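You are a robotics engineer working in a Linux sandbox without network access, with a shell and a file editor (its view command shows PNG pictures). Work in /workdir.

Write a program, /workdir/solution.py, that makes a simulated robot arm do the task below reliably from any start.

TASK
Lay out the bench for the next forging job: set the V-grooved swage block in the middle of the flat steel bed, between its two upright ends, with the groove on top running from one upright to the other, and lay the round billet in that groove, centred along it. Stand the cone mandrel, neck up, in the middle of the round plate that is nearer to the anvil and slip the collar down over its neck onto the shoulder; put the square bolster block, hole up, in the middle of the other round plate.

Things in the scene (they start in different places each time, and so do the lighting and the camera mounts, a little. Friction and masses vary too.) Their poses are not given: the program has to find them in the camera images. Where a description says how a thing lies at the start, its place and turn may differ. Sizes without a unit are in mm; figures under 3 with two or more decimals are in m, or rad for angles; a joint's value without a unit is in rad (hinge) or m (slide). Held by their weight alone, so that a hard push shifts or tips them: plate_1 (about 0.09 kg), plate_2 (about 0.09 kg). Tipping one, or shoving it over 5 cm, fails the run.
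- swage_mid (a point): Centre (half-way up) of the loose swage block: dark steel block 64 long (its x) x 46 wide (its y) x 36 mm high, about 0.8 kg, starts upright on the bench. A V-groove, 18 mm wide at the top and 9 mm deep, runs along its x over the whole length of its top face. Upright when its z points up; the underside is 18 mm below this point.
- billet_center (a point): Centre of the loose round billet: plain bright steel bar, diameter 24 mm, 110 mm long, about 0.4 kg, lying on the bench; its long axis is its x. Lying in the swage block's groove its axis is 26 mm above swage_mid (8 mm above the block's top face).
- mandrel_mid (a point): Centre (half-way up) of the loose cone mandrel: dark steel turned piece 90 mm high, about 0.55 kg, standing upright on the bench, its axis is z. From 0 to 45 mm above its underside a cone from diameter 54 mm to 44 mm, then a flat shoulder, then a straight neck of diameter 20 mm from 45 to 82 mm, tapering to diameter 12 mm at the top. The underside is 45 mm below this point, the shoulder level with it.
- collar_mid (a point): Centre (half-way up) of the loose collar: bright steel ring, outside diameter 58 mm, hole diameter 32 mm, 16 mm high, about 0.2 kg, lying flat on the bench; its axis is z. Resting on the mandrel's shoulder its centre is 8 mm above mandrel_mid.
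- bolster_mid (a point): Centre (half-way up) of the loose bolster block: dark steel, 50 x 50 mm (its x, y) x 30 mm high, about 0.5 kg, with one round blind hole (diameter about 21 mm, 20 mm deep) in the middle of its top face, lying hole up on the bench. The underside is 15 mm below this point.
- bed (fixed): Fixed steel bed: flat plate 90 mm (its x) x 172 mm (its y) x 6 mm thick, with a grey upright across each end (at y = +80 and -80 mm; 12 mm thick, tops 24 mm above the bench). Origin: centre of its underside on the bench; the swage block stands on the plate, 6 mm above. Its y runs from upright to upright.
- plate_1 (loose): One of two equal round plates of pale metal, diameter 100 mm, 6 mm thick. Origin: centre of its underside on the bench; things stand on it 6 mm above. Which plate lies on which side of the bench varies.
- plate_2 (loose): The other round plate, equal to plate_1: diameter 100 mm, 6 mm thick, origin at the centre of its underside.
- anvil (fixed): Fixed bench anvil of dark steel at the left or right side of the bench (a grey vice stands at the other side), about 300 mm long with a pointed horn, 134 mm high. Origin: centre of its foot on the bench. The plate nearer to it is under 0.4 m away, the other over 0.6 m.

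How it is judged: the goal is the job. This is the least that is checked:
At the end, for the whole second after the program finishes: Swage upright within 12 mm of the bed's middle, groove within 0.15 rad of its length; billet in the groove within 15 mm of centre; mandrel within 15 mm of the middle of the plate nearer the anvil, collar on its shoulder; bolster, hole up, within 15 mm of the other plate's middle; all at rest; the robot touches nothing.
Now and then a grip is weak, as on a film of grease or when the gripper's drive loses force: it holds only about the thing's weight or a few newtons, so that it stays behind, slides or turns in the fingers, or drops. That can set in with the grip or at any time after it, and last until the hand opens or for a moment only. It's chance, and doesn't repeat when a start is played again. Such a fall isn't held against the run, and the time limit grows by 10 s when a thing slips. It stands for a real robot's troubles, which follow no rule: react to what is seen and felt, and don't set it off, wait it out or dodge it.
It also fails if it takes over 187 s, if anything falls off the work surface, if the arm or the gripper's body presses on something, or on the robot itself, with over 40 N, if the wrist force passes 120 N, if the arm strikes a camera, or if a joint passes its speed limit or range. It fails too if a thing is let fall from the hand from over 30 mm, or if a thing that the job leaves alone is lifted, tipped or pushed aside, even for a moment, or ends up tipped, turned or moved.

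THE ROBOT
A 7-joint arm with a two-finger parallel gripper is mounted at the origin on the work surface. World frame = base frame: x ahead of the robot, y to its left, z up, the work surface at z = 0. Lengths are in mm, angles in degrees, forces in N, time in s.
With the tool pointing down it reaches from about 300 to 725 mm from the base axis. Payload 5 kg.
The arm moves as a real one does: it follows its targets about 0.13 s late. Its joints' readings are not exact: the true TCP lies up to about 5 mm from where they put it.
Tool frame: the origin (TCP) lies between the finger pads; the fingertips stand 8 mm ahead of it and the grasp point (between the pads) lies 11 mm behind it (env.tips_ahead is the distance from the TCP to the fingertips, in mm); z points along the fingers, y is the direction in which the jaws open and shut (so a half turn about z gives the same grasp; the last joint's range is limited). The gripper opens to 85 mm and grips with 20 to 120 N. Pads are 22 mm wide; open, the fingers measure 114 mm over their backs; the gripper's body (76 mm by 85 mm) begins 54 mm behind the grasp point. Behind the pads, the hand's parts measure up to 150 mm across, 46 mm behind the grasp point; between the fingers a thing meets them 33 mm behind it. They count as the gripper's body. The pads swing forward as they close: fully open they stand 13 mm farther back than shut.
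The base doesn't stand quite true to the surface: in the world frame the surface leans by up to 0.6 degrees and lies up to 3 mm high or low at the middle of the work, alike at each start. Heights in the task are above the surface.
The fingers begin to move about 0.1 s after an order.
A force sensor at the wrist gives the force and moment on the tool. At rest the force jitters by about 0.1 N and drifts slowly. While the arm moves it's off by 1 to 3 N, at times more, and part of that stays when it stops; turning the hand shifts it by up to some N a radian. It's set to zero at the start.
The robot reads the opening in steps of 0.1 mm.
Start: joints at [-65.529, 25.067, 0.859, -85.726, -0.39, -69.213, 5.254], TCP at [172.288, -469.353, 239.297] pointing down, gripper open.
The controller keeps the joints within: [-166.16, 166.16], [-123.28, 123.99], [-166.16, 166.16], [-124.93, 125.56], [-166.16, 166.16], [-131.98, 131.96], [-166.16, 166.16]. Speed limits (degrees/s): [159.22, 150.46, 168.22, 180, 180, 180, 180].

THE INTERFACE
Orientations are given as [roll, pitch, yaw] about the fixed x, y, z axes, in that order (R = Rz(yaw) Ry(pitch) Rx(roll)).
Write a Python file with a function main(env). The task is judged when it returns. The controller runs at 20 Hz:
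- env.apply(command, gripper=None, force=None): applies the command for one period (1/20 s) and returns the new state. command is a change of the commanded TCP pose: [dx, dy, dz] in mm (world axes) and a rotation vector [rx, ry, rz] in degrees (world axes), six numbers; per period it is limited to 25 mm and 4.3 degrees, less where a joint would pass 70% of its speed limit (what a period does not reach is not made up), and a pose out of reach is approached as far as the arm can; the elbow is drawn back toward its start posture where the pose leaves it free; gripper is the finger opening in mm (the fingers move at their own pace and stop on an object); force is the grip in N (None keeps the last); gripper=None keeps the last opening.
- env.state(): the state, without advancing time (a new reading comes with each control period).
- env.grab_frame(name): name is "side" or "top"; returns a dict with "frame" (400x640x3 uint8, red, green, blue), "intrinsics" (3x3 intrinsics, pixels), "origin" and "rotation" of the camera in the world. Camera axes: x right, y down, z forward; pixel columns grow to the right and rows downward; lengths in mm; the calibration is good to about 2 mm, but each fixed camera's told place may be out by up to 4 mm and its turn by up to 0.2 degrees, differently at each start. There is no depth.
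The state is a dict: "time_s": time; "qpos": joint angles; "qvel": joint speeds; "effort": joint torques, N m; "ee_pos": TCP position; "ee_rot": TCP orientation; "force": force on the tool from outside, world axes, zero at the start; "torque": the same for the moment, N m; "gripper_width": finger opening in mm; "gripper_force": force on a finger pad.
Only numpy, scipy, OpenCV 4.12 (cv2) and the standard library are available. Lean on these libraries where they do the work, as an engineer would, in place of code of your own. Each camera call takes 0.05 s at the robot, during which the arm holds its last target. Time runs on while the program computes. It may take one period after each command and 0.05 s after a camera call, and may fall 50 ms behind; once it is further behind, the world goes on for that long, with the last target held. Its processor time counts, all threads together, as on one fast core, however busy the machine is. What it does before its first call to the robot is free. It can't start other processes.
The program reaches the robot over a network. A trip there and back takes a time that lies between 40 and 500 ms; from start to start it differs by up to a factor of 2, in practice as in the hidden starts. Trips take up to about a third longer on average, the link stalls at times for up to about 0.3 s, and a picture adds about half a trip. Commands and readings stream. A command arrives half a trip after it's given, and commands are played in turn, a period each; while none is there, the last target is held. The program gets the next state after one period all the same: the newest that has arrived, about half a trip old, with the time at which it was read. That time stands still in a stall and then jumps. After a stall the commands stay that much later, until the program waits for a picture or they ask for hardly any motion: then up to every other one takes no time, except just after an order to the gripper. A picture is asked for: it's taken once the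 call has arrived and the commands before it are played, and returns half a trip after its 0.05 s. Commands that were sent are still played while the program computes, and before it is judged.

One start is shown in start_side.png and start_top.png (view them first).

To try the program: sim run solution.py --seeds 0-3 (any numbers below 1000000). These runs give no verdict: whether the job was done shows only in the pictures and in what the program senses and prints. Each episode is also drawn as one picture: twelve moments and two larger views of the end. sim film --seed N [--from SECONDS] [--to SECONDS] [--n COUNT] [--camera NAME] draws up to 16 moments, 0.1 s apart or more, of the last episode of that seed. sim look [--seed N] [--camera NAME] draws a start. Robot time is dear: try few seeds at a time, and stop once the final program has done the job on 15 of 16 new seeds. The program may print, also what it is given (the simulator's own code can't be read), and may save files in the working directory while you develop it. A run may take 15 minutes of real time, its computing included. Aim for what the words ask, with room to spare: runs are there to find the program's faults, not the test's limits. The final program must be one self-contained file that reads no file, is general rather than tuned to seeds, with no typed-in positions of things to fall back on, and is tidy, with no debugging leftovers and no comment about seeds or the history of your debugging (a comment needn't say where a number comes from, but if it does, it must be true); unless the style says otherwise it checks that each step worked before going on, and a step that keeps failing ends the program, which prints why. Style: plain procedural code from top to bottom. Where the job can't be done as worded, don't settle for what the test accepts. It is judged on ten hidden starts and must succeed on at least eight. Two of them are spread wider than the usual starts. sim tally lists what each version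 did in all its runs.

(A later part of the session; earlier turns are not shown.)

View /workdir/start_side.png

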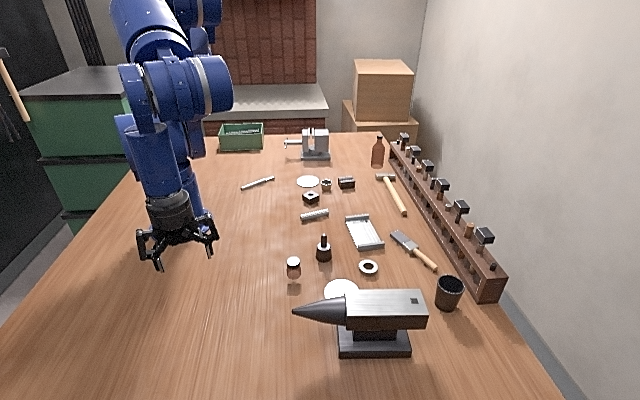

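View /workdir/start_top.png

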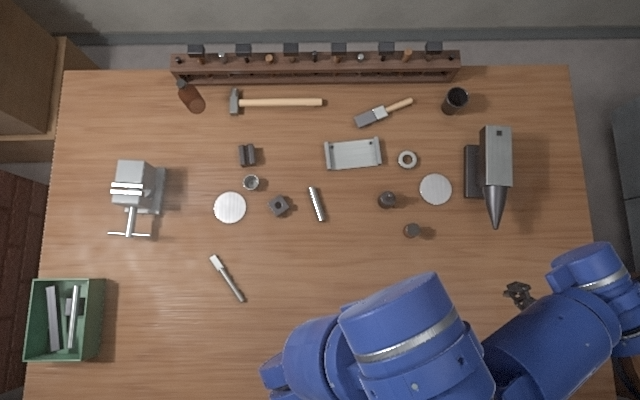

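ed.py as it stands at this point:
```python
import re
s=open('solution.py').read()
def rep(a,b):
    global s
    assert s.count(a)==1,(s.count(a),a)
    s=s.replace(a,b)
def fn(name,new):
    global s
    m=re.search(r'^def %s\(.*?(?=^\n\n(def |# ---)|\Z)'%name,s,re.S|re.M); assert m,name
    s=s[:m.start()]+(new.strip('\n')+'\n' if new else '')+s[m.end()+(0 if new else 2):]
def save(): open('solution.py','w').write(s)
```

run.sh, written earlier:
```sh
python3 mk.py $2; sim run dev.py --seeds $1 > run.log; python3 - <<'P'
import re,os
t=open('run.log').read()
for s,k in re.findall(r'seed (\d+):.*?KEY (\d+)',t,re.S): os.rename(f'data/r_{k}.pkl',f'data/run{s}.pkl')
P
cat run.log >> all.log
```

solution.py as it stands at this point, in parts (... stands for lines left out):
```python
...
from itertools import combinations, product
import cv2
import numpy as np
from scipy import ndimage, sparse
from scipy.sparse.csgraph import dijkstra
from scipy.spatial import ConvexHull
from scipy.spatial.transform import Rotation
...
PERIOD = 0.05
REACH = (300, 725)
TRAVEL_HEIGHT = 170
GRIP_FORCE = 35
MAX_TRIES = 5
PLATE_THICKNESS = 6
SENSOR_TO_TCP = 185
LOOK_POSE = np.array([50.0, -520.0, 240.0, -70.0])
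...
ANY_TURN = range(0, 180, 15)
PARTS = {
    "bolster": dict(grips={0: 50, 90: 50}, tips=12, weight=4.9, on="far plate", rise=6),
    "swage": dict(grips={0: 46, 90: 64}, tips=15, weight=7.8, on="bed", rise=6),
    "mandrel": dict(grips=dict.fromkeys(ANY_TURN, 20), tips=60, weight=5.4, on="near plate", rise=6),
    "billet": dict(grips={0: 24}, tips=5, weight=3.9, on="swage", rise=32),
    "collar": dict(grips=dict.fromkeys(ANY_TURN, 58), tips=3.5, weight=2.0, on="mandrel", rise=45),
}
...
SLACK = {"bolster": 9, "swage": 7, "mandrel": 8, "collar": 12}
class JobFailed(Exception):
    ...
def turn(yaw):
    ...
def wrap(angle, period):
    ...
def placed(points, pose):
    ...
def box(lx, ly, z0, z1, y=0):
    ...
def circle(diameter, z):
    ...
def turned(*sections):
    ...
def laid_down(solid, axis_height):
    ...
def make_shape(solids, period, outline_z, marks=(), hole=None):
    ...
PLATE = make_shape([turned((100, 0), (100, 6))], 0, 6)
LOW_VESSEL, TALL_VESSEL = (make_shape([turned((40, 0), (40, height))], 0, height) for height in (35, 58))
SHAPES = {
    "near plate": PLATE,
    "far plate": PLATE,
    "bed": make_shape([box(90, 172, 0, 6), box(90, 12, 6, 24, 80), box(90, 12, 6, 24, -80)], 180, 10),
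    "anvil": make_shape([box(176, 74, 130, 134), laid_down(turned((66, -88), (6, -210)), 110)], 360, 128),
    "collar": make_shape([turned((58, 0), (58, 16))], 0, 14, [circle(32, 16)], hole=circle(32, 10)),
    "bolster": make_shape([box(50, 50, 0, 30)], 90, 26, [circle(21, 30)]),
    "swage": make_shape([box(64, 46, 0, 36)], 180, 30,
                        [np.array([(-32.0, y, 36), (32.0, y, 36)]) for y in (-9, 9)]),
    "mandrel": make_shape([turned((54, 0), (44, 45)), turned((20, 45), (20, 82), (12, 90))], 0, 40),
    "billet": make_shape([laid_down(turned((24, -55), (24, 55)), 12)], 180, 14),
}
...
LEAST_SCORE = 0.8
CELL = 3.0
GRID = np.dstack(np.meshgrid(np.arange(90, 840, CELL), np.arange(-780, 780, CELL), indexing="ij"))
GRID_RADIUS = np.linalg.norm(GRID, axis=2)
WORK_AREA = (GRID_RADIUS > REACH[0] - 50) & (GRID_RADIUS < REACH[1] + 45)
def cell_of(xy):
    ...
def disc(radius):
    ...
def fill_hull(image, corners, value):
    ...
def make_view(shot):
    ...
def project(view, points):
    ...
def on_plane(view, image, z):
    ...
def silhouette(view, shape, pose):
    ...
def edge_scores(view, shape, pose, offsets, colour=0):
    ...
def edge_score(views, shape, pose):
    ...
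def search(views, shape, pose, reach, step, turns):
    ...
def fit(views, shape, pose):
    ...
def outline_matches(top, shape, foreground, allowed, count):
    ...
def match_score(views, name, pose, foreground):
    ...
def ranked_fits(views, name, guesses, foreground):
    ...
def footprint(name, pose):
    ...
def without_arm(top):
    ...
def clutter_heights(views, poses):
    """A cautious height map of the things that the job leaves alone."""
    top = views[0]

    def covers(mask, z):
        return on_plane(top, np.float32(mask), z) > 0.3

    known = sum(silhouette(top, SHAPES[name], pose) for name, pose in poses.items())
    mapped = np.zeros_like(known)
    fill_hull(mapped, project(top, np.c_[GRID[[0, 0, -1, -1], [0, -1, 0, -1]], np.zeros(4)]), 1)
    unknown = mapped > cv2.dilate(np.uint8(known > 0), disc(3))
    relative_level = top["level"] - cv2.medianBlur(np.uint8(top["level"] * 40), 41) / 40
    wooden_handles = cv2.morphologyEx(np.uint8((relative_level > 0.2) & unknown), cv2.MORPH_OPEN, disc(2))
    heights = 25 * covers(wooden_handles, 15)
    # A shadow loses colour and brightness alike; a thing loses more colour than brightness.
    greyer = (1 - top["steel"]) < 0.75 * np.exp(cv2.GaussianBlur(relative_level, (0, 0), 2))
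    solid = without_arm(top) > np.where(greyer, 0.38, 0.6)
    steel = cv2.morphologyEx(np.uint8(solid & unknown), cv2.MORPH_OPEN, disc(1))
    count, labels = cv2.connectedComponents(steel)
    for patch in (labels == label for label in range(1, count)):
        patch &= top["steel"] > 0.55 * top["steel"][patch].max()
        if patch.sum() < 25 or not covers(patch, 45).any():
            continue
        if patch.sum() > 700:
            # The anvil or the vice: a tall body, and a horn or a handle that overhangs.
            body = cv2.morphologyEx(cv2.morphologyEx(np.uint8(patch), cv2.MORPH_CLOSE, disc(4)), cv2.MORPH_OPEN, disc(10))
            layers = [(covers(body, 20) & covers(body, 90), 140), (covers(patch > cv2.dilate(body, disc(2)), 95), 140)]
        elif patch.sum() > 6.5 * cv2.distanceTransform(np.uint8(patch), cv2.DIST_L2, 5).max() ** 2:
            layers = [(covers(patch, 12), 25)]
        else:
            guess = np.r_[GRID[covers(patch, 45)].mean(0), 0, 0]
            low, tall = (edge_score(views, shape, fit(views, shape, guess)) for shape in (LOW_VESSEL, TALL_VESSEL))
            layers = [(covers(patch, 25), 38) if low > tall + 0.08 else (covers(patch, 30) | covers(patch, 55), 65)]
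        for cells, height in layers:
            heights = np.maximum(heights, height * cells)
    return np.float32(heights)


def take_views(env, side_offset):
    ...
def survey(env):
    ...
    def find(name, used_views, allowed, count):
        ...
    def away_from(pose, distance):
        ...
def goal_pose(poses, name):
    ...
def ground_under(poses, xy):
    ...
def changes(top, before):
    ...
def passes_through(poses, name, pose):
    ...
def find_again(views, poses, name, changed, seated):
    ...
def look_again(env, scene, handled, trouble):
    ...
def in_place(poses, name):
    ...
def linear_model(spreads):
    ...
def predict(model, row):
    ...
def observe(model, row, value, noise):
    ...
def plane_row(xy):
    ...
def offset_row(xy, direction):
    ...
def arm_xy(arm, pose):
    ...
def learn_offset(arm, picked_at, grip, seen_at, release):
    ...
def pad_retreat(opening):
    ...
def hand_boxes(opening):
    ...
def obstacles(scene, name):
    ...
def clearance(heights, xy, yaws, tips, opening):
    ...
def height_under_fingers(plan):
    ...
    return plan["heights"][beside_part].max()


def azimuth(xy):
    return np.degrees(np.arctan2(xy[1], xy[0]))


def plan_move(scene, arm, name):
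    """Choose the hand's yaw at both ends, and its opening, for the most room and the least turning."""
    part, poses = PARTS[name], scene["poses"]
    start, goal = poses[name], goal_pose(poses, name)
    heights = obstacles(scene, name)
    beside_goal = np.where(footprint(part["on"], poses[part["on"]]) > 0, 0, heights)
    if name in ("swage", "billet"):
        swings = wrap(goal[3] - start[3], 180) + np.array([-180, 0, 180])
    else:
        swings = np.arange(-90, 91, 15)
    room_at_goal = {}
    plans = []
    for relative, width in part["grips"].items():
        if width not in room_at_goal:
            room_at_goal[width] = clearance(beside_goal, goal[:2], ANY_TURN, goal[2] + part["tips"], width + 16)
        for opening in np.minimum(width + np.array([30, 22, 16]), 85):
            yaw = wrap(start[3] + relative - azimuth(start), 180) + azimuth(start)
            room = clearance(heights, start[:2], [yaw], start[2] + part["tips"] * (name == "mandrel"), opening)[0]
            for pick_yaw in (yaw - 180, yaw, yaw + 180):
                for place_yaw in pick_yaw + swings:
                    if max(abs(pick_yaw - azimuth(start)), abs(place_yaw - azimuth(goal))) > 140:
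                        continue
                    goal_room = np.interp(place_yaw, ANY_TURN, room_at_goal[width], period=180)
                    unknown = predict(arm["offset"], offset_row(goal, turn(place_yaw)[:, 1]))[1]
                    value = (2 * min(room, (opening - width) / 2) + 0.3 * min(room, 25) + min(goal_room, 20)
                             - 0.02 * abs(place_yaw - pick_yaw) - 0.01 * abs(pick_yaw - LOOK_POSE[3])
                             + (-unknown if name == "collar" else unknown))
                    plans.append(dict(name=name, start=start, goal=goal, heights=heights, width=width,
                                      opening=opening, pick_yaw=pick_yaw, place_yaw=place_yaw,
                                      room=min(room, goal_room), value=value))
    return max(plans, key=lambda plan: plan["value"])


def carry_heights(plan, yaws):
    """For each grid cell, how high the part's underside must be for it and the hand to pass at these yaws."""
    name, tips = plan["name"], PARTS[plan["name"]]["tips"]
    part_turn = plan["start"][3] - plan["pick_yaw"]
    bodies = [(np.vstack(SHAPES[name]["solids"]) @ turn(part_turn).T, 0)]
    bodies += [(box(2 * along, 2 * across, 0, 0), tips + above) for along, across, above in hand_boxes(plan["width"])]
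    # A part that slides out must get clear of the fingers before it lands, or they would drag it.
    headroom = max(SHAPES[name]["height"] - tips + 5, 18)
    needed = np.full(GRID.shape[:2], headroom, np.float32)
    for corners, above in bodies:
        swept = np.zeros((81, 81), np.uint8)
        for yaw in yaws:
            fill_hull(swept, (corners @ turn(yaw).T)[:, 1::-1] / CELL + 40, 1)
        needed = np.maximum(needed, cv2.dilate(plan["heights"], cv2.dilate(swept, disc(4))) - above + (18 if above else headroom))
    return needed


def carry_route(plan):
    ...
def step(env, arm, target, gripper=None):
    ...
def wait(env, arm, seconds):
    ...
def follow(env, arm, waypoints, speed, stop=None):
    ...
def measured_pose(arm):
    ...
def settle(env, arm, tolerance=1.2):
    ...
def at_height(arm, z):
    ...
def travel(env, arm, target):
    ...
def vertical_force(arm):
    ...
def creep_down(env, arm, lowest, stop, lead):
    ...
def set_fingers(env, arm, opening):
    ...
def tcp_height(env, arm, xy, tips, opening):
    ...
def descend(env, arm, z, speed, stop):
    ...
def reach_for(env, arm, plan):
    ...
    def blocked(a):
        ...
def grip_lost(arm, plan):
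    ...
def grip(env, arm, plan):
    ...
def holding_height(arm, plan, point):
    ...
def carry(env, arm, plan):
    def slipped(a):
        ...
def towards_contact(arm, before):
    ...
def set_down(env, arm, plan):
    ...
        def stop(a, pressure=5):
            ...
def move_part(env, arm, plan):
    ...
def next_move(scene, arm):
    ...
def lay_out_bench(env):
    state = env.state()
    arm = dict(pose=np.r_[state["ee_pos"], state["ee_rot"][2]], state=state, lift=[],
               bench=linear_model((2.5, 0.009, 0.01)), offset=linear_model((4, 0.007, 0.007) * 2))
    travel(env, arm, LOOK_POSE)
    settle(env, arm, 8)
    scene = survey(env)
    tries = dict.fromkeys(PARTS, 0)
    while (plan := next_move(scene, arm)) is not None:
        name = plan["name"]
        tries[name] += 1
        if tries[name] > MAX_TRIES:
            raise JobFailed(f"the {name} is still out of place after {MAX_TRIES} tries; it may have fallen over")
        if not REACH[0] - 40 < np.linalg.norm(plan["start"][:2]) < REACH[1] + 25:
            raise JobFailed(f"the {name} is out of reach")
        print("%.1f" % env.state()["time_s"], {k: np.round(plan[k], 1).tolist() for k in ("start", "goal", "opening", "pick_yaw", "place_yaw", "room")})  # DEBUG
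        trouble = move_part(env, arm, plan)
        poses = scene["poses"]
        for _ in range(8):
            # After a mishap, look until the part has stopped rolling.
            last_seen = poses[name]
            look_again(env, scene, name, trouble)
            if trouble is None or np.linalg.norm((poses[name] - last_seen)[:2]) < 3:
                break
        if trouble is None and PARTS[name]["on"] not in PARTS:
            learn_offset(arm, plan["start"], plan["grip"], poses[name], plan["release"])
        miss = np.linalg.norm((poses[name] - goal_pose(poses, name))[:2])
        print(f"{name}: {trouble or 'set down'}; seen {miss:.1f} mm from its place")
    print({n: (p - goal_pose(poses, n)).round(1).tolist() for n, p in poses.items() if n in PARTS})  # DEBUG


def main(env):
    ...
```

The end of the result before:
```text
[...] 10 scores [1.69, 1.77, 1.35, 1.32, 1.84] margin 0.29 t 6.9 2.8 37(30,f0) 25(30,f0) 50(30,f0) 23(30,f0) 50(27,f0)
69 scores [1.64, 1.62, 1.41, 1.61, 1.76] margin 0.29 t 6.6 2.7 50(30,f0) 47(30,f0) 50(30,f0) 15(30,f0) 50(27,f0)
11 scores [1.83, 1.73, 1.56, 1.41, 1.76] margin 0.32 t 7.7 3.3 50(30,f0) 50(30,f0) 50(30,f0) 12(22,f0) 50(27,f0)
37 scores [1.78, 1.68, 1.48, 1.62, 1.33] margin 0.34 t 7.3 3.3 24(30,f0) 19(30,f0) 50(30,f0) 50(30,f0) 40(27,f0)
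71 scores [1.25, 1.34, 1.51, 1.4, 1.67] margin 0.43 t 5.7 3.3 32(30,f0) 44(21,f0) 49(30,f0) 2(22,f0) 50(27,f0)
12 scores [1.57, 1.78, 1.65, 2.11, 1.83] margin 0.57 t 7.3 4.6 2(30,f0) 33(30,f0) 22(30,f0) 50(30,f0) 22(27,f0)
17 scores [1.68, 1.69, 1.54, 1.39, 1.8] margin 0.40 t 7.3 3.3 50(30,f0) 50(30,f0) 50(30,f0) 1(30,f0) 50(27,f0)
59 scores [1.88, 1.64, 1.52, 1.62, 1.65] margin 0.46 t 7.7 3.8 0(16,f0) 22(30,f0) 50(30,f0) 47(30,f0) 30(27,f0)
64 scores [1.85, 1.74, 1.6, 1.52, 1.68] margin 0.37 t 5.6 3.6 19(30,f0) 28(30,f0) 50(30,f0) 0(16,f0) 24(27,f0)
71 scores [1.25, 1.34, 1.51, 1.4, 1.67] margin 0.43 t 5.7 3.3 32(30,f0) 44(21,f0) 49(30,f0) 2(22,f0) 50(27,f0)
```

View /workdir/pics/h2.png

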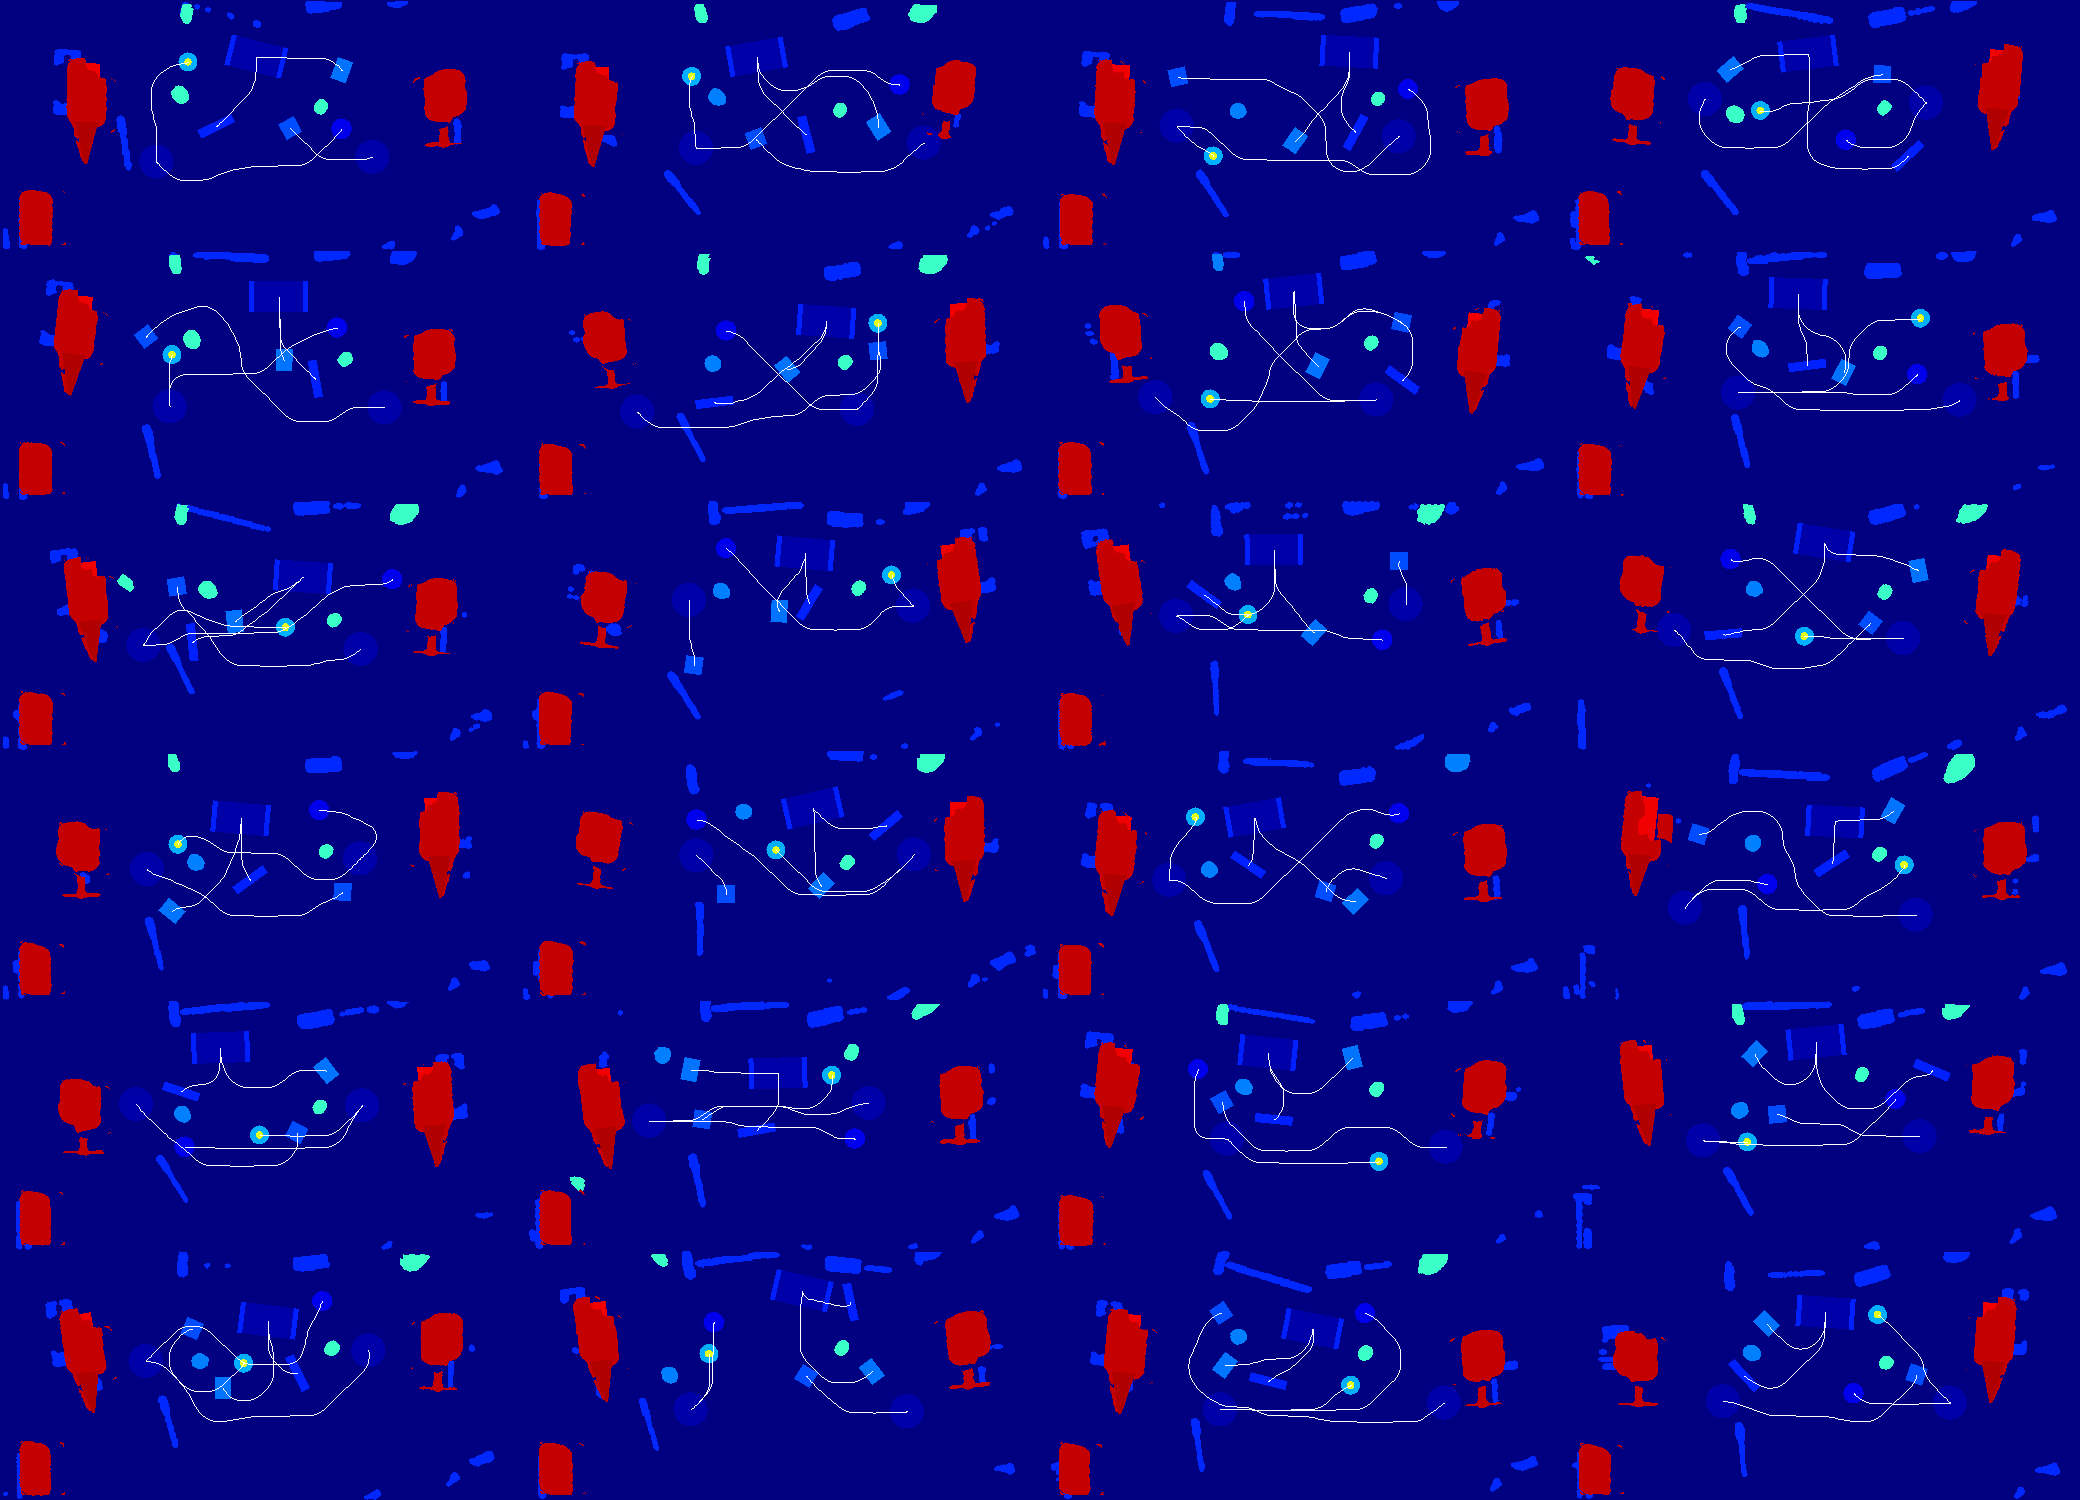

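```bash
cd /workdir; cat > e7.py <<'E'
from ed import *
import ed
rep('''        patch &= top["steel"] > 0.55 * top["steel"][patch].max()
        if patch.sum() < 25 or not covers(patch, 45).any():
            continue
        if patch.sum() > 700:''','''        large = patch.sum() > 800
        if not large:
            patch &= top["steel"] > 0.55 * top["steel"][patch].max()
        if patch.sum() < 25 or not covers(patch, 45).any():
            continue
        if large:''')
fn('plan_move','''
def plan_move(scene, arm, name):
    """Choose the grip, the opening and the hand's yaw at both ends, for most room and least turning.

    The plan's start and goal are the points of the part's underside below the hand.
    """
    part, poses = PARTS[name], scene["poses"]
    pose, goal = poses[name], goal_pose(poses, name)
    heights = obstacles(scene, name)
    beside_goal = np.where(footprint(part["on"], poses[part["on"]]) > 0, 0, heights)
    room_at_goal = {width: clearance(beside_goal, goal[:2], ANY_TURN, goal[2] + part["tips"], width + 16)
                    for width in set(part["grips"].values())}
    if name in ("swage", "billet"):
        swings = wrap(goal[3] - pose[3], 180) + np.array([-180, 0, 180])
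    else:
        swings = np.arange(-90, 91, 15)
    shifts = (0, -14, 14, -28, 28) if name == "billet" else (0,)
    lowest_tips = pose[2] + (part["tips"] if name == "mandrel" else 0)
    plans = []
    for (relative, width), shift, spare in product(part["grips"].items(), shifts, (30, 22, 16)):
        opening = min(width + spare, 85)
        start = np.r_[placed(np.array([shift, 0, 0]), pose), pose[3]]
        yaw = wrap(pose[3] + relative - azimuth(start), 180) + azimuth(start)
        room = clearance(heights, start[:2], [yaw], lowest_tips, opening)[0]
        for pick_yaw, swing in product((yaw - 180, yaw, yaw + 180), swings):
            place_yaw = pick_yaw + swing
            if max(abs(pick_yaw - azimuth(start)), abs(place_yaw - azimuth(goal))) > 140:
                continue
            goal_room = np.interp(place_yaw, ANY_TURN, room_at_goal[width], period=180)
            # Setting a part down teaches the offset across the pads; the collar needs it known.
            doubt = predict(arm["offset"], offset_row(goal, turn(place_yaw)[:, 1]))[1]
            value = (2 * min(room, (opening - width) / 2) + 0.3 * min(room, 25) + min(goal_room, 20)
                     - 0.4 * abs(shift) - 0.02 * abs(swing) - 0.01 * abs(pick_yaw - LOOK_POSE[3])
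                     + (-doubt if name == "collar" else doubt))
            plans.append(dict(name=name, start=start, goal=goal + np.r_[turn(pose[3] + swing)[:, 0] * shift, 0],
                              shift=shift, heights=heights, width=width, opening=opening, pick_yaw=pick_yaw,
                              place_yaw=place_yaw, room=min(room, goal_room), value=value))
    return max(plans, key=lambda plan: plan["value"])
''')
rep('''[(np.vstack(SHAPES[name]["solids"]) @ turn(part_turn).T, 0)]''','''[((np.vstack(SHAPES[name]["solids"]) - (plan["shift"], 0, 0)) @ turn(part_turn).T, 0)]''')
rep('''("start", "goal", "opening",''','''("start", "goal", "shift", "opening",''')
ed.save()
s=open('inj2.txt').read().replace("nm in ('bolster','mandrel')","nm in ('bolster',)")
open('inj2.txt','w').write(s)
E
python3 e7.py; bash run.sh 64; grep -v -e "route z" -e offset run.log;  bash run.sh 59 inj2.txt; grep -v -e "route z" -e offset run.log; bash run.sh 71 inj2.txt; grep -v -e "route z" -e offset run.log
```

```text
seed 64: ran (124.81 s, 4.11 s of it while the program computed)
  peaks (forces smoothed over 0.04 s; joint_speed as a share of its limit): {'wrist_N': 27.55, 'joint_speed': 0.52}
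  printed:
    scores [1.83, 1.76, 1.61, 1.55, 1.67] margin 0.40 3.0 {'start': [441.5, -111.5, 0.0, 62.0], 'goal': [526.0, 370.0, 6.0, 0.0], 'shift': 0, 'opening': 80, 'pick_yaw': -28.0, 'place_yaw': -58.0, 'room': 18.9}
      touch 3.5 expected 0.0 +- 2.8 [ 442. -112.]
      held 49.3 force 31.0 weight 2.7
    bolster [(1.88, [448.0, -98.5, 0.0, 63.0]), (1.56, [447.0, -104.0, 0.0, 67.0]), (-0.01, [531.0, 370.0, 6.0, -5.0])]
    bolster [(1.91, [448.0, -98.5, 0.0, 62.0]), (1.9, [448.0, -98.5, 0.0, 63.0]), (-0.02, [530.5, 370.5, 6.0, -5.0])]
    bolster: it slipped out on the way; seen 474.9 mm from its place
    18.5 {'start': [448.0, -98.5, 0.0, 62.0], 'goal': [526.0, 370.0, 6.0, 0.0], 'shift': 0, 'opening': 80, 'pick_yaw': -118.0, 'place_yaw': -103.0, 'room': 13.0}
      held 49.4 force 36.8 weight 4.7
      contact -0.8 doubt 4.3 [-1.3  1.2 16.7]
    bolster [(2.2, [529.0, 366.0, 6.0, 80.0]), (2.2, [529.0, 366.0, 6.0, -10.0]), (1.08, [505.0, 340.5, 6.0, 74.0])]
    bolster: set down; seen 5.1 mm from its place
    39.5 {'start': [626.0, -200.0, 0.0, 38.0], 'goal': [696.0, 117.0, 6.0, 92.0], 'shift': 0, 'opening': 76, 'pick_yaw': -142.0, 'place_yaw': -88.0, 'room': 28.6}
      touch 6.1 expected 3.1 +- 2.1 [ 623. -200.]
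      held 45.2 force 37.1 weight 8.7
      contact 0.5 doubt 2.8 [-0.9  1.3  2.7]
    swage [(2.06, [697.5, 116.0, 6.0, 92.0]), (2.06, [697.5, 116.0, 6.0, 92.0]), (1.35, [669.5, 85.0, 6.0, 89.0])]
    swage: set down; seen 1.8 mm from its place
    61.6 {'start': [433.5, -1.0, 0.0, 0.0], 'goal': [522.5, -307.5, 6.0, 0.0], 'shift': 0, 'opening': 50, 'pick_yaw': -30.0, 'place_yaw': -30.0, 'room': 50.0}
      held 18.6 force 35.6 weight 4.4
      contact 0.2 doubt 2.3 [-0.1  2.6 12.2]
    mandrel [(2.14, [526.0, -304.5, 6.0, 0.0]), (2.14, [526.0, -304.5, 6.0, 0.0]), (-0.11, [436.5, -13.0, 0.0, 0.0])]
    mandrel: set down; seen 4.6 mm from its place
    78.8 {'start': [398.5, 225.0, 0.0, 0.0], 'goal': [526.0, -304.5, 51.0, 0.0], 'shift': 0, 'opening': 85, 'pick_yaw': -45.0, 'place_yaw': -45.0, 'room': 24.9}
      touch 0.3 expected -0.0 +- 2.9 [394. 223.]
      held 56.3 force 37.5 weight 1.9
      contact 0.6 doubt 1.7 [-0.9  0.5  6.5]
    collar [(1.82, [526.0, -303.0, 51.0, 0.0]), (0.13, [401.5, 230.0, 0.0, 0.0])]
    collar: set down; seen 1.5 mm from its place
    102.6 {'start': [572.7, 261.3, 0.0, 73.0], 'goal': [696.5, 144.0, 38.0, 92.0], 'shift': 28, 'opening': 46, 'pick_yaw': -107.0, 'place_yaw': -88.0, 'room': 9.5}
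      touch 1.1 expected 0.9 +- 1.6 [569. 259.]
      held 22.5 force 35.3 weight 3.4
      contact -0.1 doubt 0.6 [-2.3 -0.2  5.1]
    billet [(1.84, [700.5, 119.0, 38.0, 93.0]), (0.65, [669.0, 35.0, 6.0, 155.0]), (-0.24, [560.0, 236.0, 0.0, 83.0])]
    billet: set down; seen 4.2 mm from its place
    {'bolster': [2.5, -4.5, 0.0, 80.0], 'swage': [1.5, -1.0, 0.0, 0.0], 'mandrel': [3.0, 3.0, 0.0, 0.0], 'billet': [3.0, 3.0, 0.0, 1.0], 'collar': [0.0, 1.5, 0.0, 0.0]}
    The bench is laid out.
    KEY 2829685
seed 64 drawn, picture: /workdir/pics/film_89_64.png
1 run
seed 59: ran (145.3 s, 5.06 s of it while the program computed)
  peaks (forces smoothed over 0.04 s; joint_speed as a share of its limit): {'wrist_N': 29.41, 'joint_speed': 0.39}
  printed:
    scores [1.9, 1.64, 1.53, 1.62, 1.65] margin 0.44 3.6 {'start': [627.0, -297.0, 0.0, 11.0], 'goal': [710.5, -14.0, 6.0, 261.0], 'shift': 0, 'opening': 76, 'pick_yaw': 11.0, 'place_yaw': 81.0, 'room': 22.5}
      touch 7.2 expected 0.0 +- 4.0 [ 627. -297.]
      held 45.2 force 36.2 weight 3.2
    swage: the grip is weak
      held 45.4 force 36.2 weight 3.5
    swage: the grip is weak
      held 45.2 force 37.0 weight 8.2
      contact 1.2 doubt 2.3 [-9.6 -4.9  9.2]
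    swage [(2.08, [710.0, -17.0, 6.0, 261.0]), (2.07, [710.0, -17.0, 6.0, 81.0]), (-0.16, [627.5, -299.5, 0.0, 2.0])]
    swage: set down; seen 3.0 mm from its place
    36.8 {'start': [430.5, 45.5, 0.0, 0.0], 'goal': [425.0, -250.5, 6.0, 0.0], 'shift': 0, 'opening': 50, 'pick_yaw': -45.0, 'place_yaw': -45.0, 'room': 50.0}
      held 18.6 force 34.6 weight 5.6
      contact -0.7 doubt 2.1 [-3.1  3.5 11. ]
    mandrel [(2.25, [423.0, -247.5, 6.0, 0.0]), (2.25, [423.0, -247.5, 6.0, 0.0]), (-0.09, [441.0, 58.5, 0.0, 0.0])]
    mandrel: set down; seen 3.6 mm from its place
    53.3 {'start': [435.5, 288.5, 0.0, 95.0], 'goal': [710.0, -17.0, 38.0, 261.0], 'shift': 0, 'opening': 54, 'pick_yaw': -85.0, 'place_yaw': -99.0, 'room': 47.9}
      touch -0.0 expected -1.4 +- 3.8 [434. 294.]
      held 22.5 force 34.8 weight 4.3
      contact 0.2 doubt 1.7 [ 0.3 -1.3  6. ]
    billet [(1.61, [716.5, -17.0, 38.0, 260.0]), (-0.3, [428.5, 287.5, 0.0, 97.0])]
    billet: set down; seen 6.5 mm from its place
    77.0 {'start': [661.0, 267.0, 0.0, 0.0], 'goal': [423.0, -247.5, 51.0, 0.0], 'shift': 0, 'opening': 85, 'pick_yaw': -90.0, 'place_yaw': -90.0, 'room': 30.8}
      touch 2.2 expected 0.9 +- 2.1 [660. 273.]
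    INJECT
      held 56.4 force 37.7 weight 2.3
      contact 42.9 doubt 1.9 [ 1.7 -2.1 16.6]
      contact point [-10.7  12.4] [ 0.2 -0.6 18.4]
      contact 6.2 doubt 1.9 [ 1.1 -3.4  9. ]
    collar [(1.81, [427.5, -255.0, 51.0, 0.0]), (0.16, [667.5, 273.5, 0.0, 0.0])]
    collar: set down; seen 8.7 mm from its place
    101.8 {'start': [469.5, -153.5, 0.0, 54.0], 'goal': [449.0, 436.0, 6.0, 0.0], 'shift': 0, 'opening': 72, 'pick_yaw': 54.0, 'place_yaw': 69.0, 'room': 0.8}
      touch 4.2 expected 4.4 +- 1.0 [ 470. -152.]
      held 49.3 force 36.9 weight 4.8
    INJECT bolster 117.0417 [446. 370.  95.]
    bolster [(1.89, [443.0, 364.5, 0.0, 80.0]), (0.06, [446.0, 439.5, 6.0, -2.0]), (-0.08, [462.5, -159.5, 0.0, 57.0])]
    bolster [(1.85, [443.5, 364.5, 0.0, 79.0]), (1.85, [443.5, 364.5, 0.0, 79.0]), (0.04, [447.0, 439.5, 6.0, -2.0])]
    bolster: it slipped out on the way; seen 71.2 mm from its place
    123.6 {'start': [443.5, 364.5, 0.0, 79.0], 'goal': [449.0, 435.5, 6.0, 0.0], 'shift': 0, 'opening': 80, 'pick_yaw': 79.0, 'place_yaw': 79.0, 'room': 1.3}
      held 49.4 force 36.9 weight 4.9
      contact 0.1 doubt 0.1 [-8.3 -5.4  7.5]
    bolster [(2.29, [446.0, 436.5, 6.0, 80.0]), (2.29, [446.0, 436.5, 6.0, -10.0]), (1.5, [441.5, 403.5, 6.0, 89.0])]
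    bolster: set down; seen 3.6 mm from its place
    {'bolster': [-3.5, 1.0, 0.0, 80.0], 'swage': [-0.5, -3.0, 0.0, 0.0], 'mandrel': [-2.0, 3.5, 0.0, 0.0], 'billet': [6.5, 0.0, 0.0, -1.0], 'collar': [4.5, -7.5, 0.0, 0.0]}
    The bench is laid out.
    KEY 2707772
seed 59 drawn, picture: /workdir/pics/film_90_59.png
1 run
seed 71: ran (123.83 s, 4.45 s of it while the program computed)
  peaks (forces smoothed over 0.04 s; joint_speed as a share of its limit): {'wrist_N': 25.57, 'joint_speed': 0.47}
  printed:
    scores [1.24, 1.29, 1.53, 1.38, 1.68] margin 0.41 3.0 {'start': [465.0, -291.5, 0.0, 70.0], 'goal': [384.5, 289.5, 6.0, 0.0], 'shift': 0, 'opening': 80, 'pick_yaw': -110.0, 'place_yaw': -95.0, 'room': 33.6}
      touch 5.8 expected 0.0 +- 3.9 [ 465. -292.]
      held 49.3 force 37.0 weight 4.7
    INJECT bolster 16.1917 [359. 185.  46.]
    bolster [(1.48, [389.0, 243.0, 6.0, 88.0]), (0.26, [389.0, 287.5, 6.0, -1.0]), (-0.11, [459.0, -285.5, 0.0, 63.0])]
    bolster [(1.47, [388.5, 244.5, 6.0, 88.0]), (1.45, [388.5, 243.0, 6.0, 88.0]), (0.21, [388.0, 290.5, 6.0, 1.0])]
    bolster: it slipped out on the way; seen 47.2 mm from its place
    23.0 {'start': [388.5, 244.5, 6.0, 88.0], 'goal': [384.5, 291.5, 6.0, 0.0], 'shift': 0, 'opening': 80, 'pick_yaw': -2.0, 'place_yaw': -2.0, 'room': 15.1}
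      held 49.3 force 12.4 weight 1.2
    bolster: the grip is weak
      held 49.3 force 36.9 weight 4.3
      contact 0.4 doubt 0.3 [-2.4  5.1  9.5]
    bolster [(2.0, [382.0, 289.5, 6.0, 86.0]), (2.0, [382.0, 289.5, 6.0, -4.0]), (1.34, [380.5, 267.0, 6.0, 89.0])]
    bolster: set down; seen 3.4 mm from its place
    42.5 {'start': [617.0, 159.0, 0.0, 45.0], 'goal': [651.5, -18.0, 6.0, 85.0], 'shift': 0, 'opening': 85, 'pick_yaw': -45.0, 'place_yaw': -5.0, 'room': 46.7}
      touch 2.5 expected 0.4 +- 3.1 [617. 161.]
      held 63.3 force 40.3 weight 8.4
      contact 0.7 doubt 0.9 [-2.2  5.2  5.1]
    swage [(1.94, [652.5, -15.5, 6.0, 86.0]), (1.16, [642.0, -5.5, 6.0, -5.0]), (0.99, [651.0, -38.0, 6.0, -5.0])]
    swage: set down; seen 2.7 mm from its place
    65.4 {'start': [644.5, -175.0, 0.0, 0.0], 'goal': [381.0, -391.0, 6.0, 0.0], 'shift': 0, 'opening': 50, 'pick_yaw': -75.0, 'place_yaw': -75.0, 'room': 50.0}
      held 18.7 force 34.4 weight 5.8
      contact -0.6 doubt 1.8 [-0.8  0.6  5.5]
    mandrel [(1.87, [377.5, -392.0, 6.0, 0.0]), (1.87, [377.0, -391.5, 6.0, 0.0]), (-0.08, [646.0, -161.5, 0.0, 0.0])]
    mandrel: set down; seen 3.6 mm from its place
    82.2 {'start': [442.0, 207.4, 0.0, 43.0], 'goal': [650.5, -43.4, 38.0, 86.0], 'shift': -28, 'opening': 46, 'pick_yaw': 43.0, 'place_yaw': 86.0, 'room': 12.2}
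      touch 0.6 expected 1.9 +- 1.8 [444. 208.]
      held 22.6 force 34.3 weight 3.5
      contact 2.2 doubt 1.5 [-3.4  3.4  2.5]
    billet [(1.59, [656.5, -15.5, 38.0, 83.0]), (-0.35, [458.5, 222.5, 0.0, 34.0])]
    billet: set down; seen 4.0 mm from its place
    105.2 {'start': [408.5, -102.0, 0.0, 0.0], 'goal': [377.5, -392.0, 51.0, 0.0], 'shift': 0, 'opening': 85, 'pick_yaw': -75.0, 'place_yaw': -75.0, 'room': 50.0}
    INJECT
      held 56.0 force 37.5 weight 1.9
      contact 45.4 doubt 0.7 [ 1.4  0.2 14.3]
      contact point [-11.9  16. ] [ 1.3  0.2 15.6]
      contact 4.7 doubt 0.7 [ 0.3 -1.1  8.6]
    collar [(1.81, [382.0, -395.5, 51.0, 0.0]), (0.11, [410.5, -100.0, 0.0, 0.0])]
    collar: set down; seen 5.7 mm from its place
    {'bolster': [-3.0, -2.0, 0.0, 86.0], 'swage': [1.0, 2.5, 0.0, 1.0], 'mandrel': [-3.5, -1.0, 0.0, 0.0], 'billet': [4.0, 0.0, 0.0, -3.0], 'collar': [4.5, -3.5, 0.0, 0.0]}
    The bench is laid out.
    KEY 2995180
seed 71 drawn, picture: /workdir/pics/film_91_71.png
1 run
```

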